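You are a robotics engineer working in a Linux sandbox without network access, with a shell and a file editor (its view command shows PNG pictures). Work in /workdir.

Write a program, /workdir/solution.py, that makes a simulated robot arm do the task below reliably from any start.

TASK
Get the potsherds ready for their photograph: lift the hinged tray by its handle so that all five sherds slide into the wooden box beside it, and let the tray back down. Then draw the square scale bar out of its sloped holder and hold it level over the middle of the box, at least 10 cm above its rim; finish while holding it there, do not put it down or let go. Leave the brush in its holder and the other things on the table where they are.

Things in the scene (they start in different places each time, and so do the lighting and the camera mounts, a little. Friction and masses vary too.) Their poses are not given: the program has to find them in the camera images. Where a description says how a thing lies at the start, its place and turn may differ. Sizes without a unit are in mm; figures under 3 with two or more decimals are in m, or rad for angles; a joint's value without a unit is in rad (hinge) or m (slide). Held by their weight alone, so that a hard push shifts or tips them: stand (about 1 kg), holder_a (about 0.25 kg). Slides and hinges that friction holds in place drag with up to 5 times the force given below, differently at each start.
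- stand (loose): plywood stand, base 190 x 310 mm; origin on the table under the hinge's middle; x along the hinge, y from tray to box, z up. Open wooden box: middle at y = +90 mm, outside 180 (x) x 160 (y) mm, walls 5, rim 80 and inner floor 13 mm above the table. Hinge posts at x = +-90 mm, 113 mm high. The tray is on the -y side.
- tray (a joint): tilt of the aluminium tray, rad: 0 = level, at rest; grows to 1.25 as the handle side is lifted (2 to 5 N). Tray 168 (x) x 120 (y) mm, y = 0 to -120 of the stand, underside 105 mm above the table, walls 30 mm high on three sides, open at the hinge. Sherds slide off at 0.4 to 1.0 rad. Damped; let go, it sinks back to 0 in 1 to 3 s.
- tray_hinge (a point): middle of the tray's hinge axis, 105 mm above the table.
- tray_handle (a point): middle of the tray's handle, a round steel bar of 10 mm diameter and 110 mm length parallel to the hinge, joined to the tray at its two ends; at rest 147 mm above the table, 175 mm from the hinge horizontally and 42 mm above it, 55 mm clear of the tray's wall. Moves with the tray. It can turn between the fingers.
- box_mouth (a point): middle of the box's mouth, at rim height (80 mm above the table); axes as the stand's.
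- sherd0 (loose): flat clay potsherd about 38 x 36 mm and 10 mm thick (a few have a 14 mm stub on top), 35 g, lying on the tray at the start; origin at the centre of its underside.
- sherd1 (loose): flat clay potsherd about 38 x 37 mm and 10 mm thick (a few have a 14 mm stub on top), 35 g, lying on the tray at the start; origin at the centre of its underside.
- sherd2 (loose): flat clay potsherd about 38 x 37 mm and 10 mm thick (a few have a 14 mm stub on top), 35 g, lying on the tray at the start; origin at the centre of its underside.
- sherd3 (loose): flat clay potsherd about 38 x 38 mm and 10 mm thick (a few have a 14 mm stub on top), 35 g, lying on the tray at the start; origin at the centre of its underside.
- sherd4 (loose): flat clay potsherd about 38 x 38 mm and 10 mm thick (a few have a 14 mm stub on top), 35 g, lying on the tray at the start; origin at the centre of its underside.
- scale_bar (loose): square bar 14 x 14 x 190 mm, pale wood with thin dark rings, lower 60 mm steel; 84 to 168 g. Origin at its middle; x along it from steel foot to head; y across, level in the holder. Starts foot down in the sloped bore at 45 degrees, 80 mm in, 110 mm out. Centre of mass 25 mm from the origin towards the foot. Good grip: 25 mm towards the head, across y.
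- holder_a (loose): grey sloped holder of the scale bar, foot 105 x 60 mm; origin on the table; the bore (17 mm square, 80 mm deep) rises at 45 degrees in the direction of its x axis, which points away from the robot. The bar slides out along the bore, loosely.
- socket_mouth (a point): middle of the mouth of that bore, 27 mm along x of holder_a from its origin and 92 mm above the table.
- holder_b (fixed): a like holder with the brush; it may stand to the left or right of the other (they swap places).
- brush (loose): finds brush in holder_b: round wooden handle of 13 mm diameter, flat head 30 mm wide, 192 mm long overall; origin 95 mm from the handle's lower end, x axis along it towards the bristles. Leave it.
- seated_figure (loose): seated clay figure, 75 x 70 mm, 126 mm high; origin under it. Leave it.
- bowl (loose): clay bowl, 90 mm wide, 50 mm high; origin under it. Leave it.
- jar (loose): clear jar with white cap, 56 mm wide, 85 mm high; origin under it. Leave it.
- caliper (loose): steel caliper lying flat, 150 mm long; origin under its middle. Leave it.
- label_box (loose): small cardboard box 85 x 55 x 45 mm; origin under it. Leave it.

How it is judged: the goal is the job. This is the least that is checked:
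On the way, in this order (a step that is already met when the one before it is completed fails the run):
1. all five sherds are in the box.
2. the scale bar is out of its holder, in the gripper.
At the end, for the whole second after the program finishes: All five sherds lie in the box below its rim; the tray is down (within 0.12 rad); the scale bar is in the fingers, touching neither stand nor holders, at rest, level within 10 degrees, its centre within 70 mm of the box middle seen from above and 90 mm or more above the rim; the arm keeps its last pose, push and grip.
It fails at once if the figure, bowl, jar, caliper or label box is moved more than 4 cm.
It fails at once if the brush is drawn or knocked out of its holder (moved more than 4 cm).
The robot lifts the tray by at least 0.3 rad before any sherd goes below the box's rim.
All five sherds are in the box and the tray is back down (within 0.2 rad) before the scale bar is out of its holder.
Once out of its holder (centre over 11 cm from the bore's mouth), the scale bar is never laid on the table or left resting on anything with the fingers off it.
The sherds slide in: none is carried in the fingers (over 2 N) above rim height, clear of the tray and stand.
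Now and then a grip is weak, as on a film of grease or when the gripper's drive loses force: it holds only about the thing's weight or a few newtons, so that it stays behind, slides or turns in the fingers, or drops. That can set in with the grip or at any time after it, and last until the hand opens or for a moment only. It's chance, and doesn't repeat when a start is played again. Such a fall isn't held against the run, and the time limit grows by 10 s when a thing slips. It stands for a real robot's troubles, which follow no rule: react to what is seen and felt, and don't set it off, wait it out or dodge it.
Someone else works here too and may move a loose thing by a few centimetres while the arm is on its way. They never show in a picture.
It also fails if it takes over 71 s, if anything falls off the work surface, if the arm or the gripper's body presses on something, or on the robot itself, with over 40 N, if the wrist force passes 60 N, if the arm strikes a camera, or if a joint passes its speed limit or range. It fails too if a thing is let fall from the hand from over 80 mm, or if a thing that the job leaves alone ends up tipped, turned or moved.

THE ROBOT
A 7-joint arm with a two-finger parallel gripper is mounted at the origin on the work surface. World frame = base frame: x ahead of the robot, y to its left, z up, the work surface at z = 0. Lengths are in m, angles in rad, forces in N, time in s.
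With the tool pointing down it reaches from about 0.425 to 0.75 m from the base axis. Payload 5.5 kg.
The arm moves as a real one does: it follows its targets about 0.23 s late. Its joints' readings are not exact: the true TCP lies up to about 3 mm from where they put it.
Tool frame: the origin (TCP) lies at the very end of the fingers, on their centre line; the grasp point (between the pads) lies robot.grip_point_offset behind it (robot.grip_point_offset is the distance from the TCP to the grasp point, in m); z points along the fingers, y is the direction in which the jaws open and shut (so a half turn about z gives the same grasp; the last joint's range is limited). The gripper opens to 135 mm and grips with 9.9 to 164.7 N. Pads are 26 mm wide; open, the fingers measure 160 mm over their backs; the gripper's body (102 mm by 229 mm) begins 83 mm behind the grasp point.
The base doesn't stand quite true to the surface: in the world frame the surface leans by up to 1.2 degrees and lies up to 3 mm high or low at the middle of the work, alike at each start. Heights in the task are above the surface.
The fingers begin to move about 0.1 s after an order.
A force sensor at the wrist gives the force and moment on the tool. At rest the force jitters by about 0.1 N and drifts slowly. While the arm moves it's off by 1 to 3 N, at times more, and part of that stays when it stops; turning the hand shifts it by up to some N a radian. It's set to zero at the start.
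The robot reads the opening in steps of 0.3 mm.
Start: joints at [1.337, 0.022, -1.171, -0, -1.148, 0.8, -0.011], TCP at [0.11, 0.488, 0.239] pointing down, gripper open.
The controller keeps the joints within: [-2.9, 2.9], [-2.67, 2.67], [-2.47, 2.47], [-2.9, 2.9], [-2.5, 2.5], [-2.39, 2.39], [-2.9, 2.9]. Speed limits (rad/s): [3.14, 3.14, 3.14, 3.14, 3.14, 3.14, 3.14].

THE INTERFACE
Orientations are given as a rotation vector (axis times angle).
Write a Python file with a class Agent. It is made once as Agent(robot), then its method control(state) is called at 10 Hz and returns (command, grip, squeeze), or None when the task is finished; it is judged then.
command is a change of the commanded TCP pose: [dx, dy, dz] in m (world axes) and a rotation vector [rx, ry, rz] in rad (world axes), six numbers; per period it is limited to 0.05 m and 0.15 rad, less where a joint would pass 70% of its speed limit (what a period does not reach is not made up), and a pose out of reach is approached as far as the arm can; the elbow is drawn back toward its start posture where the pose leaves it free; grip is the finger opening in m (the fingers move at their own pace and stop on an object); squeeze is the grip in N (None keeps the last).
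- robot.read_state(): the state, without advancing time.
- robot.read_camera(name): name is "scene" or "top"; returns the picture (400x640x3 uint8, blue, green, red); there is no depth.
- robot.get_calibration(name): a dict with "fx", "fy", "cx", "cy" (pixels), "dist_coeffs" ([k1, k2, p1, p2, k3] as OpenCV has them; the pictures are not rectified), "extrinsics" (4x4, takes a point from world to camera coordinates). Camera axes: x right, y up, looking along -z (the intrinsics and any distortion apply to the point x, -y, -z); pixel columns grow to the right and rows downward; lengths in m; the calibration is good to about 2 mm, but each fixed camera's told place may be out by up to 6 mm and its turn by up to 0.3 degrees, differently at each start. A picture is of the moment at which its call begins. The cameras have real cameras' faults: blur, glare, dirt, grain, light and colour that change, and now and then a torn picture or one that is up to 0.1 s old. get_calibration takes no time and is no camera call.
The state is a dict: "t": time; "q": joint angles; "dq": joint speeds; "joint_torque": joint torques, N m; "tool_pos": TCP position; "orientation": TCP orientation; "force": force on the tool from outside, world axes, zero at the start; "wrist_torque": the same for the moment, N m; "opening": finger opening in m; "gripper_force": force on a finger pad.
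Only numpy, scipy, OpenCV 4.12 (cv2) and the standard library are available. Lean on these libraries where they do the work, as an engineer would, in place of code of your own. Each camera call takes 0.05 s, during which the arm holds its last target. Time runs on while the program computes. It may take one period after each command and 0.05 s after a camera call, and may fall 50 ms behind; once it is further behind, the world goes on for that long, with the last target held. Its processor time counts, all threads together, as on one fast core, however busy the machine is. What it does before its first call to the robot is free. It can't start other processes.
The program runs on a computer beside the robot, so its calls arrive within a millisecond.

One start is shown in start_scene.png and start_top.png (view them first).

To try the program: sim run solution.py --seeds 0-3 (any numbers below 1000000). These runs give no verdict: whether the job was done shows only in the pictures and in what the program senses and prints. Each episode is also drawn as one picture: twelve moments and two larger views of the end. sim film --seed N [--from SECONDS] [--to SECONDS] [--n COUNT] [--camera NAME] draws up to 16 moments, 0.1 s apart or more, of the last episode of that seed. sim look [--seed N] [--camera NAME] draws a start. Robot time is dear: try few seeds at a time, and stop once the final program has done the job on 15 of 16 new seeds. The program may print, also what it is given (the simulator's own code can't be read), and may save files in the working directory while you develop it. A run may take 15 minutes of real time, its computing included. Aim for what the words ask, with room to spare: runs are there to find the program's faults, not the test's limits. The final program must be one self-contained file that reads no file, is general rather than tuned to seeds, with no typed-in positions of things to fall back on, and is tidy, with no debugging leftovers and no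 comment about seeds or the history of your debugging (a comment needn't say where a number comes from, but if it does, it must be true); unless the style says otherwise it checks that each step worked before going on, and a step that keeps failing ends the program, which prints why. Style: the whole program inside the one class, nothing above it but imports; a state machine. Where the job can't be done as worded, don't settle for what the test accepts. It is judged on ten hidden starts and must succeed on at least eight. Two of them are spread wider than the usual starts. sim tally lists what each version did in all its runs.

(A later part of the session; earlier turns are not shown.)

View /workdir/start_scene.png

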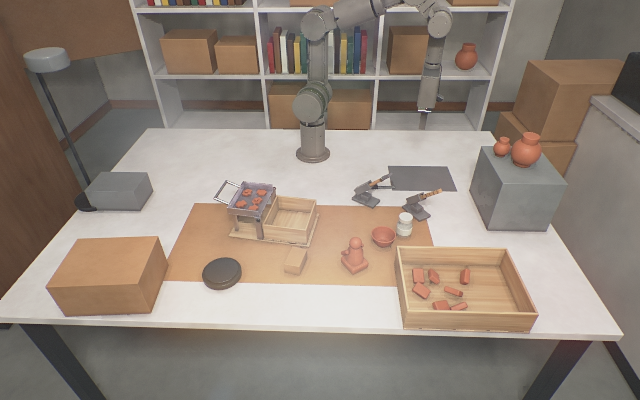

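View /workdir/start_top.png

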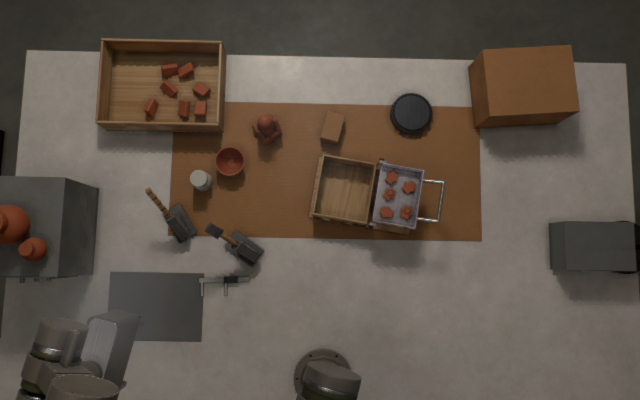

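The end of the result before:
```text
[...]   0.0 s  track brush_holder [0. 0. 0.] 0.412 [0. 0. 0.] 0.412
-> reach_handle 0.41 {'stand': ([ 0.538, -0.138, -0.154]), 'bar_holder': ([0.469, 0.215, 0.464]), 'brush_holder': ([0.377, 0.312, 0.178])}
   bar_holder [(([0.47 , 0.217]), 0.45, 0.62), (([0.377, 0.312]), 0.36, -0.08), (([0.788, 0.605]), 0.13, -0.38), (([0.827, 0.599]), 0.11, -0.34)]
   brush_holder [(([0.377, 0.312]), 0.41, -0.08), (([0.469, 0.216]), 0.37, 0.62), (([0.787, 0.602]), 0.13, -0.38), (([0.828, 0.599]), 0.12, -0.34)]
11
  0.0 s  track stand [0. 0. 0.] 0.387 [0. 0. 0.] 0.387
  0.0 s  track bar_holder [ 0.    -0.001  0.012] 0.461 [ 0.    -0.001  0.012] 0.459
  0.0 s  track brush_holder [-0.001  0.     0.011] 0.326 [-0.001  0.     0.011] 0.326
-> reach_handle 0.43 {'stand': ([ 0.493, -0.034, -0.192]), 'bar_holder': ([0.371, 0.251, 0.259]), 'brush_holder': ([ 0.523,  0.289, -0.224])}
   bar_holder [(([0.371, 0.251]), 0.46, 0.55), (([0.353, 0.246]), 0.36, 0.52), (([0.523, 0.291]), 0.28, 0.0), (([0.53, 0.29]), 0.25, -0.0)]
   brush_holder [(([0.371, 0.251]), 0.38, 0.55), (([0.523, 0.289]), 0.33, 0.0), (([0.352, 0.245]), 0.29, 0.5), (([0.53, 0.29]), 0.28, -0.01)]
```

```bash
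cd /workdir; mkdir -p logs; cat > wrap.txt <<'E'

import pickle
_Base=Agent
class Agent(_Base):
    def __init__(s,robot):
        s.L=[];s.K=[];s.stage=''
        np.set_printoptions(precision=3,suppress=True,linewidth=160)
        super().__init__(robot)
        s.id='%08d'%(abs(robot.get_calibration('top')['extrinsics'][0,3])*1e8); print('ID',s.id)
    def say(s,t):
        if ' ' not in t: s.stage=t
        super().say(t)
    def look(s,*a,**k):
        super().look(*a,**k); s.K.append(dict(st=s.state,stage=s.stage,poses=dict(s.poses),proj={c:p.copy() for c,p in s.projection.items()},**{c:p.round().astype(np.uint8) for c,p in s.pictures.items()}))
    def inject(s,c): return c
    def control(s,st):
        c=super().control(st)
        s.L.append(dict(st,stage=s.stage,cp=s.target_pos,cg=s.opening,cR=s.target_rot))
        if c is None: pickle.dump(dict(L=s.L,K=s.K,cal={c:s.robot.get_calibration(c) for c in s.CAMERAS}),open('/workdir/logs/%s.pkl'%s.id,'wb'))
        return c and s.inject(c)
E
cat > go.sh <<'E'
#!/bin/bash
cd /workdir; cat solution.py wrap.txt $2 > dev.py; sim run dev.py --seeds $1 > run.log; cat run.log
python3 - <<'P'
import re,os
for s,i in re.findall(r'seed (\d+):.*?ID (\d+)',open('run.log').read(),re.S):
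    if os.path.exists(f'logs/{i}.pkl'): os.rename(f'logs/{i}.pkl',f'logs/s{s}.pkl')
P
E
chmod +x go.sh; ./go.sh 0-2
```

```text
seed 0: ran (39.21 s, 0.81 s of it while the program computed)
  peaks (forces smoothed over 0.04 s; joint_speed as a share of its limit): {'wrist_N': 10.57, 'joint_speed': 0.27}
  printed:
    ID 03518591
      0.0 s  survey
      0.1 s  track stand [0.001 0.002 0.004] 0.348 [0.001 0.002 0.004] 0.348
      0.1 s  track bar_holder [-0.001 -0.001  0.012] 0.451 [-0.002 -0.001  0.   ] 0.451
      0.1 s  track brush_holder [-0.001 -0.001  0.   ] 0.324 [-0.001 -0.001  0.   ] 0.325
      0.1 s  reach_handle
      5.3 s  track stand [-0.001 -0.001  0.004] 0.319 [-0.001 -0.001  0.004] 0.319
      6.6 s  track stand [0. 0. 0.] 0.311 [0. 0. 0.] 0.311
      8.0 s  grip_handle
     10.0 s  tip_tray
     18.9 s  check_sherds
     20.5 s  track stand [ 0.    -0.005 -0.004] 0.353 [ 0.001 -0.004 -0.008] 0.352
     20.5 s  track bar_holder [-0.001  0.     0.   ] 0.455 [-0.001  0.001 -0.012] 0.455
     20.5 s  reach_bar
     25.3 s  track bar_holder [-0.001  0.     0.024] 0.399 [-0.001  0.     0.024] 0.397
     27.0 s  track bar_holder [0. 0. 0.] 0.396 [0. 0. 0.] 0.396
     28.9 s  grip_bar
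     30.8 s  draw_bar
     32.8 s  show_bar
     37.7 s  done
seed 1: ran (36.77 s, 1.07 s of it while the program computed)
  peaks (forces smoothed over 0.04 s; joint_speed as a share of its limit): {'wrist_N': 45.22, 'joint_speed': 0.34}
  printed:
    ID 05822352
      0.0 s  survey
      0.1 s  track stand [ 0.001 -0.001  0.   ] 0.391 [ 0.001 -0.001  0.   ] 0.391
      0.1 s  track bar_holder [-0.001  0.     0.   ] 0.459 [-0.001  0.     0.   ] 0.459
      0.1 s  track brush_holder [-0.001  0.001  0.   ] 0.475 [-0.001  0.     0.   ] 0.477
      0.1 s  reach_handle
      4.8 s  track stand [ 0.001  0.001 -0.004] 0.338 [ 0.001  0.001 -0.004] 0.339
      6.2 s  track stand [0.001 0.    0.   ] 0.337 [0.001 0.    0.   ] 0.336
      8.0 s  grip_handle
      9.9 s  tip_tray
     18.9 s  check_sherds
     21.1 s  track stand [ 0.     0.001 -0.004] 0.373 [ 0.     0.001 -0.004] 0.373
     21.1 s  track bar_holder [0. 0. 0.] 0.445 [0. 0. 0.] 0.445
     21.1 s  reach_bar
     25.2 s  track bar_holder [-0.001  0.001 -0.012] 0.284 [-0.001  0.001  0.   ] 0.284
     26.4 s  track bar_holder [ 0.    -0.001  0.012] 0.306 [ 0.    -0.001  0.012] 0.306
     27.7 s  grip_bar
     29.6 s  draw_bar
     31.6 s  show_bar
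     35.3 s  done
seed 2: ran (38.72 s, 1.12 s of it while the program computed)
  peaks (forces smoothed over 0.04 s; joint_speed as a share of its limit): {'wrist_N': 41.78, 'joint_speed': 0.31}
  printed:
    ID 02323305
      0.0 s  survey
      0.1 s  track stand [ 0.001  0.    -0.004] 0.384 [ 0.001  0.    -0.004] 0.384
      0.1 s  track bar_holder [0.    0.001 0.   ] 0.405 [0.    0.001 0.   ] 0.404
      0.1 s  track brush_holder [-0.001  0.     0.   ] 0.422 [-0.001  0.     0.   ] 0.422
      0.1 s  reach_handle
      5.0 s  track stand [0.    0.001 0.   ] 0.342 [0.    0.001 0.   ] 0.342
      6.3 s  track stand [0. 0. 0.] 0.346 [0. 0. 0.] 0.346
      7.8 s  grip_handle
      9.8 s  tip_tray
     18.7 s  check_sherds
     20.9 s  track stand [-0.002  0.002  0.008] 0.382 [-0.001  0.002  0.008] 0.382
     20.9 s  track bar_holder [0. 0. 0.] 0.401 [0. 0. 0.] 0.401
     20.9 s  reach_bar
     25.5 s  track bar_holder [0.001 0.    0.   ] 0.329 [0.001 0.    0.   ] 0.329
     27.2 s  track bar_holder [0.    0.    0.012] 0.279 [0.    0.    0.012] 0.283
     29.1 s  grip_bar
     31.0 s  draw_bar
     33.0 s  show_bar
     37.2 s  done
seed 0 drawn, picture: /workdir/pics/film_18_0.png
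seed 1 drawn, picture: /workdir/pics/film_18_1.png
seed 2 drawn, picture: /workdir/pics/film_18_2.png
3 run
```

View /workdir/pics/film_18_1.png

```bash
cd /workdir; python3 -c "import matplotlib" ; cat > tr.py <<'E'
import pickle,sys,numpy as np
np.set_printoptions(precision=2,suppress=True,linewidth=200,sign=' ',floatmode='fixed')
d=pickle.load(open(f'logs/s{sys.argv[1]}.pkl','rb')); k=int(sys.argv[4]) if len(sys.argv)>4 else 1
from scipy.spatial.transform import Rotation as Ro
for l in d['L'][::k]:
    if float(sys.argv[2])<=l['t']<=float(sys.argv[3]):
        R=Ro.from_rotvec(l['orientation']).as_matrix()
        print('%.1f %-11s'%(l['t'],l['stage']),(l['tool_pos']*1000).round(0).astype(int),'o %.1f/%.0f g %.1f'%(l['opening']*1000,l['cg']*1000,l['gripper_force']),'Ft',l['force']@R,'Mt',l['wrist_torque']@R)
E
python3 tr.py 1 8 18 ; python3 tr.py 1 27.5 36; python3 tr.py 2 8.5 18 2
```

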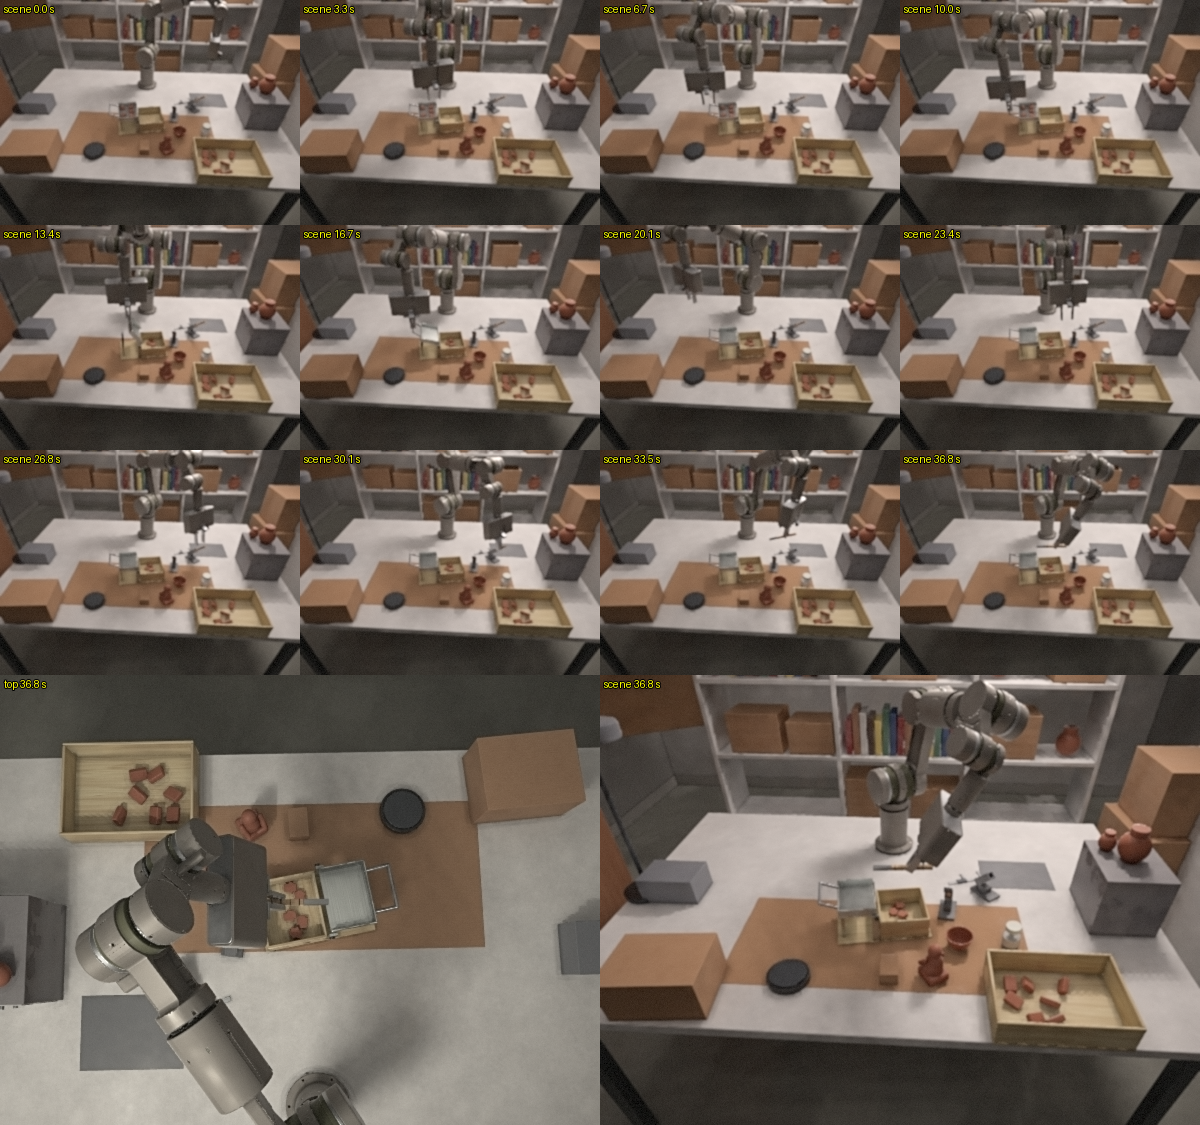

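```text
8.1 grip_handle [ 560 -201  131] o 54.1/54 g 0.0 Ft [ 1.87  0.76  0.13] Mt [-0.05  0.09 -0.01]
8.2 grip_handle [ 560 -201  130] o 54.1/50 g 0.0 Ft [ 1.27  0.08 -0.17] Mt [-0.02  0.06 -0.00]
8.2 grip_handle [ 559 -201  129] o 54.1/46 g 0.0 Ft [ 1.52  0.23  0.03] Mt [-0.03  0.06 -0.00]
8.3 grip_handle [ 559 -201  129] o 50.6/42 g 0.0 Ft [ 1.45  0.18 -0.08] Mt [-0.01  0.05  0.00]
8.4 grip_handle [ 559 -201  129] o 46.7/38 g 0.0 Ft [ 1.29  0.27  0.01] Mt [-0.02  0.05 -0.01]
8.6 grip_handle [ 559 -201  129] o 42.5/34 g 0.0 Ft [ 1.37  0.31 -0.18] Mt [-0.02  0.05 -0.01]
8.7 grip_handle [ 559 -201  129] o 38.6/30 g 0.0 Ft [ 1.43  0.24 -0.02] Mt [-0.01  0.06 -0.01]
8.8 grip_handle [ 560 -201  129] o 34.8/26 g 0.0 Ft [ 1.18  0.02 -0.04] Mt [-0.00  0.05  0.01]
8.8 grip_handle [ 560 -202  129] o 30.6/22 g 0.0 Ft [ 1.35  0.35 -0.01] Mt [-0.02  0.06 -0.00]
8.9 grip_handle [ 560 -202  129] o 26.7/18 g 0.0 Ft [ 1.36  0.31 -0.07] Mt [-0.02  0.05  0.00]
9.1 grip_handle [ 560 -202  129] o 22.5/14 g 0.0 Ft [ 1.42  0.30 -0.06] Mt [-0.02  0.05 -0.01]
9.2 grip_handle [ 560 -202  129] o 18.7/10 g 0.0 Ft [ 1.26  0.36 -0.11] Mt [-0.02  0.06  0.00]
9.2 grip_handle [ 560 -202  129] o 14.5/6 g 0.0 Ft [ 1.26  0.39 -0.02] Mt [-0.02  0.06 -0.00]
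9.3 grip_handle [ 560 -202  129] o 10.6/2 g 1.4 Ft [ 1.47 -2.29  0.36] Mt [ 0.64  0.06 -0.02]
9.4 grip_handle [ 559 -202  129] o 9.3/0 g 25.0 Ft [ 2.06 -1.13  0.34] Mt [ 0.31  0.20 -0.10]
9.6 grip_handle [ 559 -202  129] o 9.3/0 g 25.0 Ft [ 1.94 -1.05  0.52] Mt [ 0.31  0.20 -0.11]
9.7 grip_handle [ 559 -202  129] o 9.3/0 g 25.0 Ft [ 1.97 -1.14  0.52] Mt [ 0.32  0.21 -0.10]
9.8 grip_handle [ 559 -202  129] o 9.3/0 g 25.0 Ft [ 2.00 -1.15  0.38] Mt [ 0.31  0.21 -0.11]
9.8 grip_handle [ 559 -202  129] o 9.3/0 g 25.0 Ft [ 2.13 -1.04  0.42] Mt [ 0.32  0.20 -0.10]
9.9 tip_tray    [ 559 -202  129] o 9.3/0 g 25.0 Ft [ 0.44 -2.25  0.59] Mt [ 0.59 -0.18 -0.11]
10.1 tip_tray    [ 559 -202  129] o 9.3/0 g 25.0 Ft [ 0.55 -2.72 -1.72] Mt [ 0.74 -0.15 -0.09]
10.2 tip_tray    [ 559 -202  129] o 9.3/0 g 25.0 Ft [ 0.34 -3.28 -2.81] Mt [ 0.83 -0.20 -0.09]
10.2 tip_tray    [ 559 -202  129] o 9.3/0 g 25.0 Ft [ 0.14 -3.83 -4.23] Mt [ 0.94 -0.24 -0.07]
10.3 tip_tray    [ 559 -202  129] o 9.3/0 g 25.0 Ft [ 0.02 -4.46 -6.41] Mt [ 1.08 -0.31 -0.07]
10.4 tip_tray    [ 558 -202  129] o 9.3/0 g 25.0 Ft [ 0.23 -3.73 -1.99] Mt [ 0.93 -0.18 -0.05]
10.6 tip_tray    [ 558 -201  130] o 9.3/0 g 25.0 Ft [ 1.24 -3.15  2.71] Mt [ 0.72  0.01 -0.04]
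10.7 tip_tray    [ 558 -200  132] o 9.3/0 g 25.0 Ft [ 1.26 -2.69  2.73] Mt [ 0.72 -0.01 -0.01]
10.8 tip_tray    [ 557 -199  135] o 9.3/0 g 25.0 Ft [ 1.27 -2.41  3.12] Mt [ 0.78 -0.01 -0.02]
10.8 tip_tray    [ 557 -198  139] o 9.3/0 g 25.0 Ft [ 1.72 -1.45  3.73] Mt [ 0.74 -0.01 -0.01]
10.9 tip_tray    [ 557 -196  144] o 9.3/0 g 25.0 Ft [ 1.28  0.61  3.94] Mt [ 0.20  0.07 -0.03]
11.1 tip_tray    [ 556 -194  150] o 9.3/0 g 25.0 Ft [ 2.48  2.11  4.75] Mt [-0.24  0.15 -0.04]
11.2 tip_tray    [ 556 -192  156] o 9.3/0 g 25.0 Ft [ 1.67  1.83  5.69] Mt [-0.21  0.16 -0.05]
11.2 tip_tray    [ 556 -190  162] o 9.3/0 g 25.0 Ft [ 1.44  1.93  5.18] Mt [-0.18  0.17 -0.06]
11.3 tip_tray    [ 556 -187  168] o 9.3/0 g 25.0 Ft [ 1.56  2.15  5.61] Mt [-0.11  0.22 -0.06]
11.4 tip_tray    [ 555 -185  174] o 9.3/0 g 25.0 Ft [ 2.30  0.32  4.93] Mt [ 0.17  0.31 -0.08]
11.6 tip_tray    [ 554 -181  180] o 9.3/0 g 25.0 Ft [ 2.64 -0.59  4.15] Mt [ 0.30  0.34 -0.08]
11.7 tip_tray    [ 554 -178  186] o 9.3/0 g 25.0 Ft [ 2.86 -2.15  3.78] Mt [ 0.64  0.37 -0.09]
11.8 tip_tray    [ 553 -173  193] o 9.3/0 g 25.0 Ft [ 2.39 -2.31  3.34] Mt [ 0.74  0.34 -0.09]
11.8 tip_tray    [ 552 -169  199] o 9.3/0 g 25.0 Ft [ 2.59 -2.64  2.14] Mt [ 0.90  0.27 -0.10]
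11.9 tip_tray    [ 551 -164  205] o 9.3/0 g 25.0 Ft [ 1.41 -2.50  2.38] Mt [ 0.79  0.17 -0.09]
12.1 tip_tray    [ 550 -158  211] o 9.3/0 g 25.0 Ft [ 1.45 -3.12  0.72] Mt [ 0.77  0.21 -0.10]
12.2 tip_tray    [ 549 -153  217] o 9.3/0 g 25.0 Ft [ 1.61 -2.67  0.77] Mt [ 0.74  0.12 -0.09]
12.2 tip_tray    [ 548 -147  222] o 9.3/0 g 25.0 Ft [ 1.82 -2.65  0.65] Mt [ 0.89  0.17 -0.09]
12.3 tip_tray    [ 547 -141  227] o 9.3/0 g 25.0 Ft [ 1.42 -3.60  0.54] Mt [ 0.96  0.18 -0.09]
12.4 tip_tray    [ 546 -135  232] o 9.3/0 g 25.0 Ft [ 1.36 -2.54  1.71] Mt [ 0.91  0.12 -0.07]
12.6 tip_tray    [ 544 -128  236] o 9.3/0 g 25.0 Ft [ 1.25 -2.62  1.07] Mt [ 0.93  0.14 -0.05]
12.7 tip_tray    [ 543 -122  240] o 9.3/0 g 25.0 Ft [ 1.53 -2.82  0.81] Mt [ 0.98  0.16 -0.05]
12.8 tip_tray    [ 542 -116  244] o 9.3/0 g 25.0 Ft [ 2.29 -3.41  0.30] Mt [ 1.00  0.15 -0.04]
12.8 tip_tray    [ 541 -109  248] o 9.3/0 g 25.0 Ft [ 1.49 -2.87  0.43] Mt [ 1.02  0.14 -0.04]
12.9 tip_tray    [ 540 -103  251] o 9.3/0 g 25.0 Ft [ 1.28 -3.16 -1.33] Mt [ 1.10  0.14 -0.04]
13.1 tip_tray    [539 -98 253] o 9.3/0 g 25.0 Ft [ 2.28 -3.99 -3.95] Mt [ 1.38  0.20 -0.04]
13.2 tip_tray    [538 -92 256] o 9.3/0 g 25.0 Ft [ 1.77 -3.29 -2.65] Mt [ 1.22  0.15 -0.04]
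13.2 tip_tray    [537 -87 258] o 9.3/0 g 25.0 Ft [ 1.06 -3.95 -3.62] Mt [ 1.38  0.16 -0.03]
13.3 tip_tray    [537 -82 259] o 9.3/0 g 25.0 Ft [ 1.86 -5.18 -7.27] Mt [ 1.61  0.26 -0.03]
13.4 tip_tray    [536 -78 261] o 9.3/0 g 25.0 Ft [ 2.26 -3.92 -4.64] Mt [ 1.22  0.16 -0.03]
13.6 tip_tray    [535 -74 262] o 9.3/0 g 25.0 Ft [ 2.99 -5.27 -8.45] Mt [ 1.60  0.49 -0.03]
13.7 tip_tray    [534 -71 263] o 9.3/0 g 25.0 Ft [ 2.36 -4.05 -4.29] Mt [ 1.30  0.40 -0.03]
13.8 tip_tray    [534 -68 264] o 9.3/0 g 25.0 Ft [ 2.94 -3.99 -5.09] Mt [ 1.23  0.54 -0.02]
13.8 tip_tray    [534 -66 265] o 9.3/0 g 25.0 Ft [ 3.44 -3.30 -3.44] Mt [ 1.16  0.63 -0.02]
13.9 tip_tray    [533 -64 266] o 9.3/0 g 25.0 Ft [ 4.76 -3.14 -3.78] Mt [ 1.12  0.87 -0.02]
14.1 tip_tray    [533 -63 266] o 9.3/0 g 25.0 Ft [ 4.39 -3.05 -3.31] Mt [ 0.99  0.84 -0.03]
14.2 tip_tray    [533 -62 266] o 9.3/0 g 25.0 Ft [ 4.00 -2.67 -1.98] Mt [ 0.93  0.78 -0.04]
14.2 tip_tray    [533 -62 266] o 9.3/0 g 25.0 Ft [ 3.30 -3.68 -6.11] Mt [ 1.20  0.58 -0.03]
14.3 tip_tray    [533 -62 266] o 9.3/0 g 25.0 Ft [ 0.31 -3.83 -6.35] Mt [ 1.22 -0.18 -0.03]
14.4 tip_tray    [533 -62 266] o 9.3/0 g 25.0 Ft [ 0.39 -3.65 -6.05] Mt [ 1.19 -0.22 -0.04]
14.6 tip_tray    [533 -62 266] o 9.3/0 g 25.0 Ft [ 0.29 -3.67 -5.94] Mt [ 1.19 -0.20 -0.04]
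14.7 tip_tray    [533 -62 266] o 9.3/0 g 25.0 Ft [ 0.29 -3.85 -6.03] Mt [ 1.19 -0.20 -0.05]
14.8 tip_tray    [533 -62 266] o 9.3/0 g 25.0 Ft [ 0.22 -3.81 -5.93] Mt [ 1.19 -0.20 -0.04]
14.8 tip_tray    [533 -62 266] o 9.3/0 g 25.0 Ft [ 0.36 -3.64 -6.04] Mt [ 1.18 -0.20 -0.05]
14.9 tip_tray    [533 -62 266] o 9.3/0 g 25.0 Ft [ 0.20 -3.71 -5.98] Mt [ 1.19 -0.20 -0.04]
15.1 tip_tray    [533 -62 266] o 9.3/0 g 25.0 Ft [ 0.36 -3.50 -5.93] Mt [ 1.19 -0.20 -0.04]
15.2 tip_tray    [533 -62 266] o 9.3/0 g 25.0 Ft [-1.62 -2.06 -2.59] Mt [ 0.77 -0.67 -0.03]
15.2 tip_tray    [533 -65 266] o 9.3/0 g 25.0 Ft [ 0.51  1.39  9.69] Mt [ 0.01 -0.11  0.04]
15.3 tip_tray    [533 -69 265] o 9.3/0 g 25.0 Ft [-0.00  0.50  3.76] Mt [ 0.04 -0.20  0.03]
15.4 tip_tray    [534 -76 263] o 9.3/0 g 25.0 Ft [  4.78  -2.50 -10.12] Mt [ 0.65  0.79  0.01]
15.6 tip_tray    [535 -82 261] o 9.3/0 g 25.0 Ft [ 0.52 -1.73 -9.79] Mt [ 0.34 -0.25 -0.01]
15.7 tip_tray    [536 -89 258] o 9.3/0 g 25.0 Ft [-1.27  0.43 -4.39] Mt [-0.22 -0.75 -0.02]
15.8 tip_tray    [536 -97 255] o 9.3/0 g 25.0 Ft [-1.70  1.34 -1.15] Mt [-0.42 -0.72  0.03]
15.8 tip_tray    [ 537 -105  251] o 9.3/0 g 25.0 Ft [ 2.17  2.05 -0.21] Mt [-0.69  0.19  0.07]
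15.9 tip_tray    [ 540 -114  246] o 9.3/0 g 25.0 Ft [ 2.39  1.91  0.36] Mt [-0.82  0.35 -0.01]
16.1 tip_tray    [ 542 -124  241] o 9.3/0 g 25.0 Ft [ 3.78  1.41 -0.58] Mt [-0.61  0.56 -0.07]
16.1 tip_tray    [ 545 -133  234] o 9.3/0 g 25.0 Ft [ 3.93  1.43 -1.09] Mt [-0.55  0.62 -0.09]
16.2 tip_tray    [ 546 -142  227] o 9.3/0 g 25.0 Ft [ 3.52  2.20 -0.08] Mt [-0.63  0.55 -0.11]
16.4 tip_tray    [ 548 -151  219] o 9.3/0 g 25.0 Ft [ 3.42  2.35  0.64] Mt [-0.86  0.40 -0.11]
16.4 tip_tray    [ 550 -158  211] o 9.3/0 g 25.0 Ft [ 2.08  3.59  1.02] Mt [-1.00  0.23 -0.11]
16.6 tip_tray    [ 552 -166  202] o 9.3/0 g 25.0 Ft [ 2.13  3.22  1.67] Mt [-1.07  0.15 -0.11]
16.6 tip_tray    [ 553 -173  194] o 9.3/0 g 25.0 Ft [ 1.83  3.16  0.71] Mt [-1.03  0.12 -0.10]
16.8 tip_tray    [ 554 -179  185] o 9.3/0 g 25.0 Ft [ 2.01  3.81  0.32] Mt [-1.05  0.10 -0.10]
16.9 tip_tray    [ 555 -184  176] o 9.3/0 g 25.0 Ft [ 1.22  3.16  1.49] Mt [-1.08  0.09 -0.09]
16.9 tip_tray    [ 556 -188  168] o 9.3/0 g 25.0 Ft [ 1.65  3.18  0.17] Mt [-1.08  0.09 -0.10]
17.1 tip_tray    [ 557 -192  160] o 9.3/0 g 25.0 Ft [ 1.46  3.42  0.91] Mt [-1.09  0.09 -0.09]
17.1 tip_tray    [ 557 -195  153] o 9.3/0 g 25.0 Ft [ 0.95  4.01  0.97] Mt [-1.14  0.07 -0.08]
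17.2 tip_tray    [ 558 -197  146] o 9.3/0 g 25.0 Ft [ 1.64  3.50  1.09] Mt [-1.12  0.09 -0.08]
17.4 tip_tray    [ 558 -199  141] o 9.3/0 g 25.0 Ft [ 1.57  3.30  1.41] Mt [-1.12  0.08 -0.08]
17.4 tip_tray    [ 558 -200  136] o 9.3/0 g 25.0 Ft [  3.84   6.87 -23.67] Mt [-1.71  0.72 -0.08]
17.6 tip_tray    [ 559 -202  136] o 9.3/0 g 25.0 Ft [ 10.14   1.33 -32.85] Mt [-0.37  2.29 -0.06]
17.6 tip_tray    [ 559 -203  135] o 9.3/0 g 25.0 Ft [ 14.14  -2.36 -40.53] Mt [ 0.54  3.22 -0.05]
17.8 tip_tray    [ 559 -204  135] o 9.3/0 g 25.0 Ft [ 13.31  -2.70 -42.56] Mt [ 0.72  3.09 -0.06]
17.9 tip_tray    [ 560 -204  134] o 9.3/54 g 25.0 Ft [ 13.51  -3.37 -42.90] Mt [ 0.88  3.19 -0.09]
17.9 tip_tray    [ 560 -204  134] o 9.3/54 g 25.0 Ft [ 13.97  -3.46 -43.59] Mt [ 0.92  3.25 -0.09]
27.6 reach_bar   [ 368  395  108] o 54.1/54 g 0.0 Ft [ 1.13  0.36  0.10] Mt [-0.03  0.51  0.01]
27.7 grip_bar    [ 368  394  107] o 54.1/54 g 0.0 Ft [ 0.92  0.08 -0.22] Mt [-0.03  0.51  0.00]
27.8 grip_bar    [ 368  394  106] o 54.1/54 g 0.0 Ft [ 1.03  0.43 -0.12] Mt [-0.03  0.51  0.00]
27.9 grip_bar    [ 368  394  106] o 54.1/50 g 0.0 Ft [ 1.11  0.39 -0.03] Mt [-0.01  0.50  0.01]
28.0 grip_bar    [ 368  394  106] o 54.1/46 g 0.0 Ft [ 0.97  0.49  0.10] Mt [-0.04  0.51  0.01]
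28.1 grip_bar    [ 368  394  106] o 50.6/42 g 0.0 Ft [ 0.89  0.28 -0.14] Mt [-0.02  0.50  0.00]
28.2 grip_bar    [ 368  395  106] o 46.7/38 g 0.0 Ft [ 0.85  0.37 -0.12] Mt [-0.02  0.50  0.00]
28.3 grip_bar    [ 368  395  105] o 42.5/34 g 0.0 Ft [ 0.92  0.24 -0.19] Mt [-0.03  0.50  0.00]
28.4 grip_bar    [ 368  395  105] o 38.6/30 g 0.0 Ft [ 0.95  0.09  0.02] Mt [-0.02  0.51  0.01]
28.5 grip_bar    [ 368  395  105] o 34.8/26 g 0.0 Ft [ 0.83  0.16 -0.14] Mt [-0.02  0.51 -0.00]
28.6 grip_bar    [ 368  395  105] o 30.6/22 g 0.0 Ft [ 1.08  0.08 -0.02] Mt [-0.02  0.50  0.01]
28.7 grip_bar    [ 368  395  105] o 26.7/18 g 0.0 Ft [ 1.08  0.20 -0.01] Mt [-0.02  0.51  0.00]
28.8 grip_bar    [ 368  395  105] o 22.5/14 g 0.0 Ft [ 0.82  0.11 -0.09] Mt [-0.02  0.51  0.01]
28.9 grip_bar    [ 368  395  105] o 18.7/10 g 0.1 Ft [ 0.90 -0.13 -0.28] Mt [ 0.03  0.51  0.00]
29.0 grip_bar    [ 368  395  105] o 14.8/6 g 4.2 Ft [ 1.06 -1.51  0.08] Mt [ 0.32  0.54 -0.04]
29.1 grip_bar    [ 368  395  105] o 13.8/0 g 24.7 Ft [ 0.85  0.29  0.05] Mt [-0.04  0.52  0.02]
29.2 grip_bar    [ 368  395  105] o 13.5/0 g 79.6 Ft [-0.00  0.59 -0.14] Mt [-0.10  0.25  0.04]
29.3 grip_bar    [ 368  395  105] o 13.5/0 g 79.6 Ft [ 0.30  0.27  0.40] Mt [-0.05  0.28  0.02]
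29.4 grip_bar    [ 368  395  105] o 13.5/0 g 79.6 Ft [-0.22  0.63 -0.39] Mt [-0.06  0.18  0.02]
29.5 grip_bar    [ 368  395  105] o 13.5/0 g 79.6 Ft [-1.40  0.23 -4.42] Mt [ 0.01 -0.07  0.02]
29.6 draw_bar    [ 368  395  105] o 13.5/0 g 79.6 Ft [-1.33 -0.03 -6.28] Mt [ 0.06  0.02  0.02]
29.7 draw_bar    [ 368  395  105] o 13.5/0 g 79.6 Ft [-1.01 -0.03 -6.43] Mt [ 0.09  0.15  0.02]
29.8 draw_bar    [ 368  395  105] o 13.5/0 g 79.6 Ft [-2.50  0.37 -5.01] Mt [-0.01 -0.28  0.02]
29.9 draw_bar    [ 368  395  105] o 13.5/0 g 79.6 Ft [-2.70  1.72 -5.08] Mt [-0.26 -0.32  0.02]
30.0 draw_bar    [ 368  394  105] o 13.5/0 g 79.6 Ft [ 0.33  0.46  0.62] Mt [-0.08  0.36  0.02]
30.1 draw_bar    [ 369  394  107] o 13.5/0 g 59.9 Ft [ 1.69  0.43  0.97] Mt [-0.06  0.62  0.02]
30.2 draw_bar    [ 373  398  112] o 13.8/0 g 21.7 Ft [ 1.86  0.21  0.84] Mt [ 0.08  0.65 -0.03]
30.3 draw_bar    [ 377  402  118] o 13.8/0 g 21.4 Ft [ 1.52 -0.43  0.55] Mt [ 0.11  0.66 -0.03]
30.4 draw_bar    [ 382  405  124] o 13.8/0 g 21.4 Ft [ 1.11 -0.69  0.63] Mt [ 0.15  0.67 -0.05]
30.5 draw_bar    [ 386  409  130] o 13.8/0 g 21.4 Ft [ 1.57 -0.81  0.77] Mt [ 0.14  0.67 -0.04]
30.6 draw_bar    [ 391  413  137] o 13.8/0 g 21.4 Ft [ 1.27 -0.88  0.74] Mt [ 0.13  0.66 -0.04]
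30.7 draw_bar    [ 396  417  143] o 13.8/0 g 21.4 Ft [ 1.39  0.34  0.37] Mt [ 0.13  0.65 -0.04]
30.8 draw_bar    [ 401  421  150] o 13.8/0 g 21.4 Ft [ 2.57  0.65  0.49] Mt [ 0.13  0.65 -0.04]
30.9 draw_bar    [ 406  425  156] o 13.8/0 g 21.4 Ft [ 2.23 -0.26  0.21] Mt [ 0.12  0.64 -0.04]
31.0 draw_bar    [ 410  428  162] o 13.8/0 g 21.4 Ft [ 1.34 -0.61  1.22] Mt [ 0.11  0.62 -0.04]
31.1 draw_bar    [ 414  431  167] o 13.5/0 g 80.2 Ft [ 0.29 -0.21  0.98] Mt [ 0.07  0.33 -0.00]
31.2 draw_bar    [ 417  434  171] o 13.5/0 g 80.0 Ft [ 1.01  0.36  0.58] Mt [-0.03  0.51  0.01]
31.3 draw_bar    [ 419  436  174] o 13.5/0 g 80.0 Ft [ 0.59  0.17  0.56] Mt [-0.02  0.50  0.00]
31.4 draw_bar    [ 421  437  175] o 13.5/0 g 80.0 Ft [ 0.73  0.49  0.19] Mt [-0.02  0.51  0.01]
31.5 draw_bar    [ 421  437  176] o 13.5/0 g 80.0 Ft [ 1.13  0.38  0.53] Mt [-0.03  0.52  0.01]
31.6 show_bar    [ 422  437  177] o 13.5/0 g 80.0 Ft [ 1.26  0.26  0.73] Mt [-0.03  0.53  0.01]
31.8 show_bar    [ 422  438  177] o 13.5/0 g 80.0 Ft [ 1.55  0.10  1.03] Mt [-0.02  0.56  0.01]
31.9 show_bar    [ 422  438  179] o 13.5/0 g 80.0 Ft [ 1.59  0.14  1.24] Mt [-0.02  0.59  0.01]
32.0 show_bar    [ 423  439  186] o 13.5/0 g 80.0 Ft [ 1.70  0.79  2.15] Mt [-0.01  0.59  0.01]
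32.1 show_bar    [ 423  439  198] o 13.5/0 g 80.0 Ft [ 1.45  0.24  2.43] Mt [-0.02  0.54  0.00]
32.2 show_bar    [ 423  439  213] o 13.5/0 g 80.0 Ft [ 1.72 -0.29  1.01] Mt [-0.02  0.56  0.01]
32.3 show_bar    [ 423  439  231] o 13.5/0 g 80.0 Ft [ 1.58  0.98 -0.01] Mt [-0.01  0.52  0.01]
32.4 show_bar    [ 423  439  248] o 13.5/0 g 80.0 Ft [ 0.62  0.78  0.26] Mt [-0.02  0.51  0.00]
32.5 show_bar    [ 423  439  260] o 13.5/0 g 80.0 Ft [ 0.92  0.37 -0.18] Mt [-0.03  0.48  0.00]
32.6 show_bar    [ 423  438  266] o 13.5/0 g 80.0 Ft [ 1.04  0.57  0.32] Mt [-0.09  0.51  0.01]
32.7 show_bar    [ 424  434  268] o 13.5/0 g 80.0 Ft [ 1.07  0.82  0.65] Mt [-0.09  0.49  0.01]
32.8 show_bar    [ 425  427  269] o 13.5/0 g 80.0 Ft [ 1.26  1.71  0.05] Mt [-0.14  0.46  0.01]
32.9 show_bar    [ 428  416  269] o 13.5/0 g 80.0 Ft [ 0.30  1.26 -0.06] Mt [-0.14  0.42  0.01]
33.0 show_bar    [ 432  401  269] o 13.5/0 g 80.0 Ft [ 1.14  1.33 -0.26] Mt [-0.13  0.36  0.01]
33.1 show_bar    [ 436  383  269] o 13.5/0 g 80.0 Ft [ 1.07  0.93  0.63] Mt [-0.12  0.28  0.01]
33.2 show_bar    [ 440  364  269] o 13.5/0 g 80.0 Ft [ 0.31  2.60  0.59] Mt [-0.26  0.16  0.01]
33.3 show_bar    [ 447  339  269] o 13.5/0 g 80.0 Ft [-0.63 -1.21 -0.44] Mt [-0.18  0.06  0.01]
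33.4 show_bar    [ 454  312  268] o 13.5/0 g 80.0 Ft [ 0.37  1.14  1.10] Mt [-0.18 -0.06 -0.01]
33.5 show_bar    [ 462  284  268] o 13.5/0 g 80.0 Ft [-0.99 -0.25  0.70] Mt [-0.19 -0.17  0.01]
33.6 show_bar    [ 469  255  268] o 13.5/0 g 80.0 Ft [-1.33  2.03  1.02] Mt [-0.17 -0.30  0.01]
33.7 show_bar    [ 477  226  267] o 13.5/0 g 80.0 Ft [-1.43  0.21 -0.78] Mt [-0.15 -0.42  0.00]
33.8 show_bar    [ 484  199  267] o 13.5/0 g 80.0 Ft [-0.82 -0.99  1.57] Mt [-0.13 -0.54 -0.00]
33.9 show_bar    [ 491  173  267] o 13.5/0 g 80.0 Ft [-0.57 -0.07  0.40] Mt [-0.13 -0.62 -0.00]
34.0 show_bar    [ 498  150  270] o 13.5/0 g 80.0 Ft [ 0.19 -0.70  0.12] Mt [-0.08 -0.70 -0.01]
34.1 show_bar    [ 504  130  270] o 13.5/0 g 80.0 Ft [ 0.34 -0.88  0.83] Mt [-0.02 -0.79 -0.01]
34.2 show_bar    [ 507  114  271] o 13.5/0 g 80.0 Ft [-0.23 -0.40  1.30] Mt [-0.01 -0.85 -0.01]
34.3 show_bar    [ 509  101  271] o 13.5/0 g 80.0 Ft [-0.45  0.37  0.42] Mt [ 0.00 -0.89 -0.02]
34.4 show_bar    [ 510   92  271] o 13.5/0 g 80.0 Ft [ 0.05 -0.16 -0.01] Mt [ 0.02 -0.94 -0.02]
34.5 show_bar    [ 512   86  270] o 13.5/0 g 80.0 Ft [-0.14 -0.28 -0.17] Mt [ 0.03 -0.93 -0.02]
34.6 show_bar    [ 513   84  264] o 13.5/0 g 80.0 Ft [ 0.06 -0.24 -0.83] Mt [ 0.03 -0.95 -0.02]
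34.7 show_bar    [ 514   82  254] o 13.5/0 g 80.0 Ft [-0.37  0.26 -0.11] Mt [ 0.02 -1.00 -0.03]
34.8 show_bar    [ 515   79  243] o 13.5/0 g 80.0 Ft [-0.13  0.15  0.60] Mt [ 0.02 -1.04 -0.02]
34.9 show_bar    [ 516   79  232] o 13.5/0 g 80.0 Ft [-0.70 -0.40  1.97] Mt [ 0.02 -1.03 -0.02]
35.0 show_bar    [ 515   80  223] o 13.5/0 g 80.0 Ft [-0.87 -0.19  0.33] Mt [-0.00 -1.10 -0.01]
35.1 show_bar    [ 515   80  219] o 13.5/0 g 80.0 Ft [-1.02 -0.50  0.33] Mt [ 0.01 -1.06 -0.01]
35.2 show_bar    [ 515   80  218] o 13.5/0 g 80.0 Ft [-0.75 -0.20  0.06] Mt [ 0.01 -1.04 -0.01]
35.3 done        [ 515   81  217] o 13.5/0 g 80.0 Ft [-0.88 -0.19  0.02] Mt [ 0.01 -1.03 -0.02]
8.6 grip_handle [ 448 -286  128] o 34.8/26 g 0.0 Ft [ 0.36 -0.48  0.19] Mt [-0.01  0.05 -0.00]
8.8 grip_handle [ 448 -286  128] o 26.7/18 g 0.0 Ft [ 0.46 -0.41 -0.16] Mt [-0.01  0.05 -0.00]
9.0 grip_handle [ 448 -286  128] o 18.7/10 g 0.0 Ft [ 0.57 -0.40 -0.10] Mt [-0.02  0.05 -0.01]
9.2 grip_handle [ 448 -287  128] o 10.6/2 g 1.5 Ft [ 0.50 -3.59  0.26] Mt [ 0.75  0.07 -0.01]
9.4 grip_handle [ 448 -287  128] o 9.3/0 g 25.0 Ft [-0.72 -0.54 -4.39] Mt [ 0.02 -0.21 -0.04]
9.6 grip_handle [ 448 -287  128] o 9.3/0 g 25.0 Ft [-0.49 -0.59 -4.33] Mt [ 0.02 -0.21 -0.04]
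9.8 tip_tray    [ 448 -287  128] o 9.3/0 g 25.0 Ft [-0.59 -0.55 -4.48] Mt [ 0.03 -0.21 -0.03]
10.0 tip_tray    [ 448 -287  128] o 9.3/0 g 25.0 Ft [-0.55 -0.49 -4.35] Mt [ 0.03 -0.21 -0.03]
10.2 tip_tray    [ 448 -287  128] o 9.3/0 g 25.0 Ft [-0.53 -0.60 -4.38] Mt [ 0.03 -0.22 -0.04]
10.4 tip_tray    [ 447 -285  128] o 9.3/0 g 25.0 Ft [ 0.56 -1.92  3.05] Mt [ 0.40 -0.07  0.03]
10.6 tip_tray    [ 447 -283  134] o 9.3/0 g 25.0 Ft [ 0.11 -2.51  3.88] Mt [ 0.65 -0.11  0.04]
10.8 tip_tray    [ 448 -280  144] o 9.3/0 g 25.0 Ft [ 0.82  0.46  4.80] Mt [-0.12  0.06  0.02]
11.0 tip_tray    [ 448 -277  155] o 9.3/0 g 25.0 Ft [ 0.49  0.89  5.12] Mt [-0.12  0.10 -0.01]
11.2 tip_tray    [ 449 -272  167] o 9.3/0 g 25.0 Ft [ 0.78  0.93  4.70] Mt [-0.18  0.09 -0.02]
11.4 tip_tray    [ 450 -266  179] o 9.3/0 g 25.0 Ft [ 1.12 -1.05  5.00] Mt [ 0.17  0.13 -0.01]
11.6 tip_tray    [ 451 -258  192] o 9.3/0 g 25.0 Ft [ 0.53 -2.19  3.64] Mt [ 0.68  0.14 -0.02]
11.8 tip_tray    [ 453 -249  204] o 9.3/0 g 25.0 Ft [ 0.68 -2.73  1.02] Mt [ 0.61  0.06 -0.02]
12.0 tip_tray    [ 454 -238  216] o 9.3/0 g 25.0 Ft [ 0.65 -2.98  1.04] Mt [ 0.67  0.04 -0.02]
12.2 tip_tray    [ 456 -226  226] o 9.3/0 g 25.0 Ft [-0.17 -3.22  2.26] Mt [ 0.76  0.01  0.01]
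12.4 tip_tray    [ 458 -213  235] o 9.3/0 g 25.0 Ft [ 0.70 -2.84  0.95] Mt [ 0.88  0.06  0.00]
12.6 tip_tray    [ 460 -201  243] o 9.3/0 g 25.0 Ft [ 0.41 -2.87  2.89] Mt [ 0.69  0.01  0.00]
12.8 tip_tray    [ 462 -188  250] o 9.3/0 g 25.0 Ft [ 0.22 -1.89  1.84] Mt [ 0.70  0.01  0.01]
13.0 tip_tray    [ 464 -177  255] o 9.3/0 g 25.0 Ft [ 0.25 -2.89  1.51] Mt [ 0.80  0.02 -0.00]
13.2 tip_tray    [ 465 -167  258] o 9.3/0 g 25.0 Ft [-0.00 -3.56  0.75] Mt [ 0.85  0.02 -0.00]
13.4 tip_tray    [ 466 -159  261] o 9.3/0 g 25.0 Ft [ 0.10 -3.01  0.02] Mt [ 0.91  0.02 -0.00]
13.6 tip_tray    [ 468 -153  262] o 9.3/0 g 25.0 Ft [ 1.07 -4.55 -2.43] Mt [ 1.06  0.09 -0.00]
13.8 tip_tray    [ 468 -149  263] o 9.3/0 g 25.0 Ft [ 0.09 -3.73 -1.59] Mt [ 0.94 -0.04 -0.01]
14.0 tip_tray    [ 468 -148  263] o 9.3/0 g 25.0 Ft [ 1.32 -4.20 -4.17] Mt [ 1.20  0.26 -0.02]
14.2 tip_tray    [ 468 -148  263] o 9.3/0 g 25.0 Ft [-0.82 -3.73 -4.02] Mt [ 1.04 -0.28  0.01]
14.4 tip_tray    [ 468 -148  263] o 9.3/0 g 25.0 Ft [-0.79 -3.96 -4.03] Mt [ 1.06 -0.26  0.01]
14.6 tip_tray    [ 468 -148  263] o 9.3/0 g 25.0 Ft [-0.76 -3.87 -3.95] Mt [ 1.07 -0.24 -0.00]
14.8 tip_tray    [ 468 -148  263] o 9.3/0 g 25.0 Ft [-0.66 -4.13 -4.03] Mt [ 1.07 -0.25  0.01]
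15.0 tip_tray    [ 468 -148  263] o 9.3/0 g 25.0 Ft [ 0.60  0.94  7.48] Mt [-0.15 -0.06  0.05]
15.2 tip_tray    [ 465 -155  263] o 9.3/0 g 25.0 Ft [ 0.50  1.18  9.70] Mt [-0.01  0.02  0.01]
15.4 tip_tray    [ 462 -167  261] o 9.3/0 g 25.0 Ft [ 3.08 -1.60 -4.08] Mt [ 0.32  0.57  0.03]
15.6 tip_tray    [ 460 -182  255] o 9.3/0 g 25.0 Ft [ 2.92 -1.25 -5.33] Mt [ 0.00  0.61 -0.02]
15.8 tip_tray    [ 458 -200  245] o 9.3/0 g 25.0 Ft [ 3.51 -1.33 -5.07] Mt [ 0.06  0.70 -0.08]
16.0 tip_tray    [ 456 -218  232] o 9.3/0 g 25.0 Ft [ 2.94 -1.25 -1.69] Mt [-0.24  0.56 -0.11]
16.2 tip_tray    [ 454 -235  217] o 9.3/0 g 25.0 Ft [ 2.54  0.36  0.02] Mt [-0.52  0.48 -0.14]
16.4 tip_tray    [ 452 -249  200] o 9.3/0 g 25.0 Ft [ 1.69  0.91 -0.15] Mt [-0.71  0.36 -0.15]
16.6 tip_tray    [ 451 -262  183] o 9.3/0 g 25.0 Ft [ 0.75  1.66  0.17] Mt [-0.82  0.19 -0.15]
16.8 tip_tray    [ 450 -271  166] o 9.3/0 g 25.0 Ft [ 1.17  1.73  0.62] Mt [-0.87  0.12 -0.14]
17.0 tip_tray    [ 449 -278  151] o 9.3/0 g 25.0 Ft [ 0.44  1.96  0.93] Mt [-0.87  0.10 -0.13]
17.2 tip_tray    [ 448 -282  139] o 9.3/0 g 25.0 Ft [ 1.24  1.73  0.54] Mt [-0.86  0.10 -0.12]
17.4 tip_tray    [ 448 -284  133] o 9.3/0 g 25.0 Ft [  5.41   3.67 -25.98] Mt [-1.08  1.22 -0.11]
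17.6 tip_tray    [ 448 -286  132] o 9.3/0 g 25.0 Ft [  9.25  -1.73 -38.07] Mt [ 0.33  2.34 -0.12]
17.8 tip_tray    [ 448 -287  132] o 9.3/54 g 25.0 Ft [ 10.66  -3.02 -40.88] Mt [ 0.64  2.59 -0.13]
18.0 tip_tray    [ 448 -286  128] o 41.2/54 g 0.0 Ft [ 0.75 -0.47 -0.11] Mt [-0.01  0.06 -0.00]
Traceback (most recent call last):
  File "<string>", line 1, in <module>
    import matplotlib
ModuleNotFoundError: No module named 'matplotlib'
```

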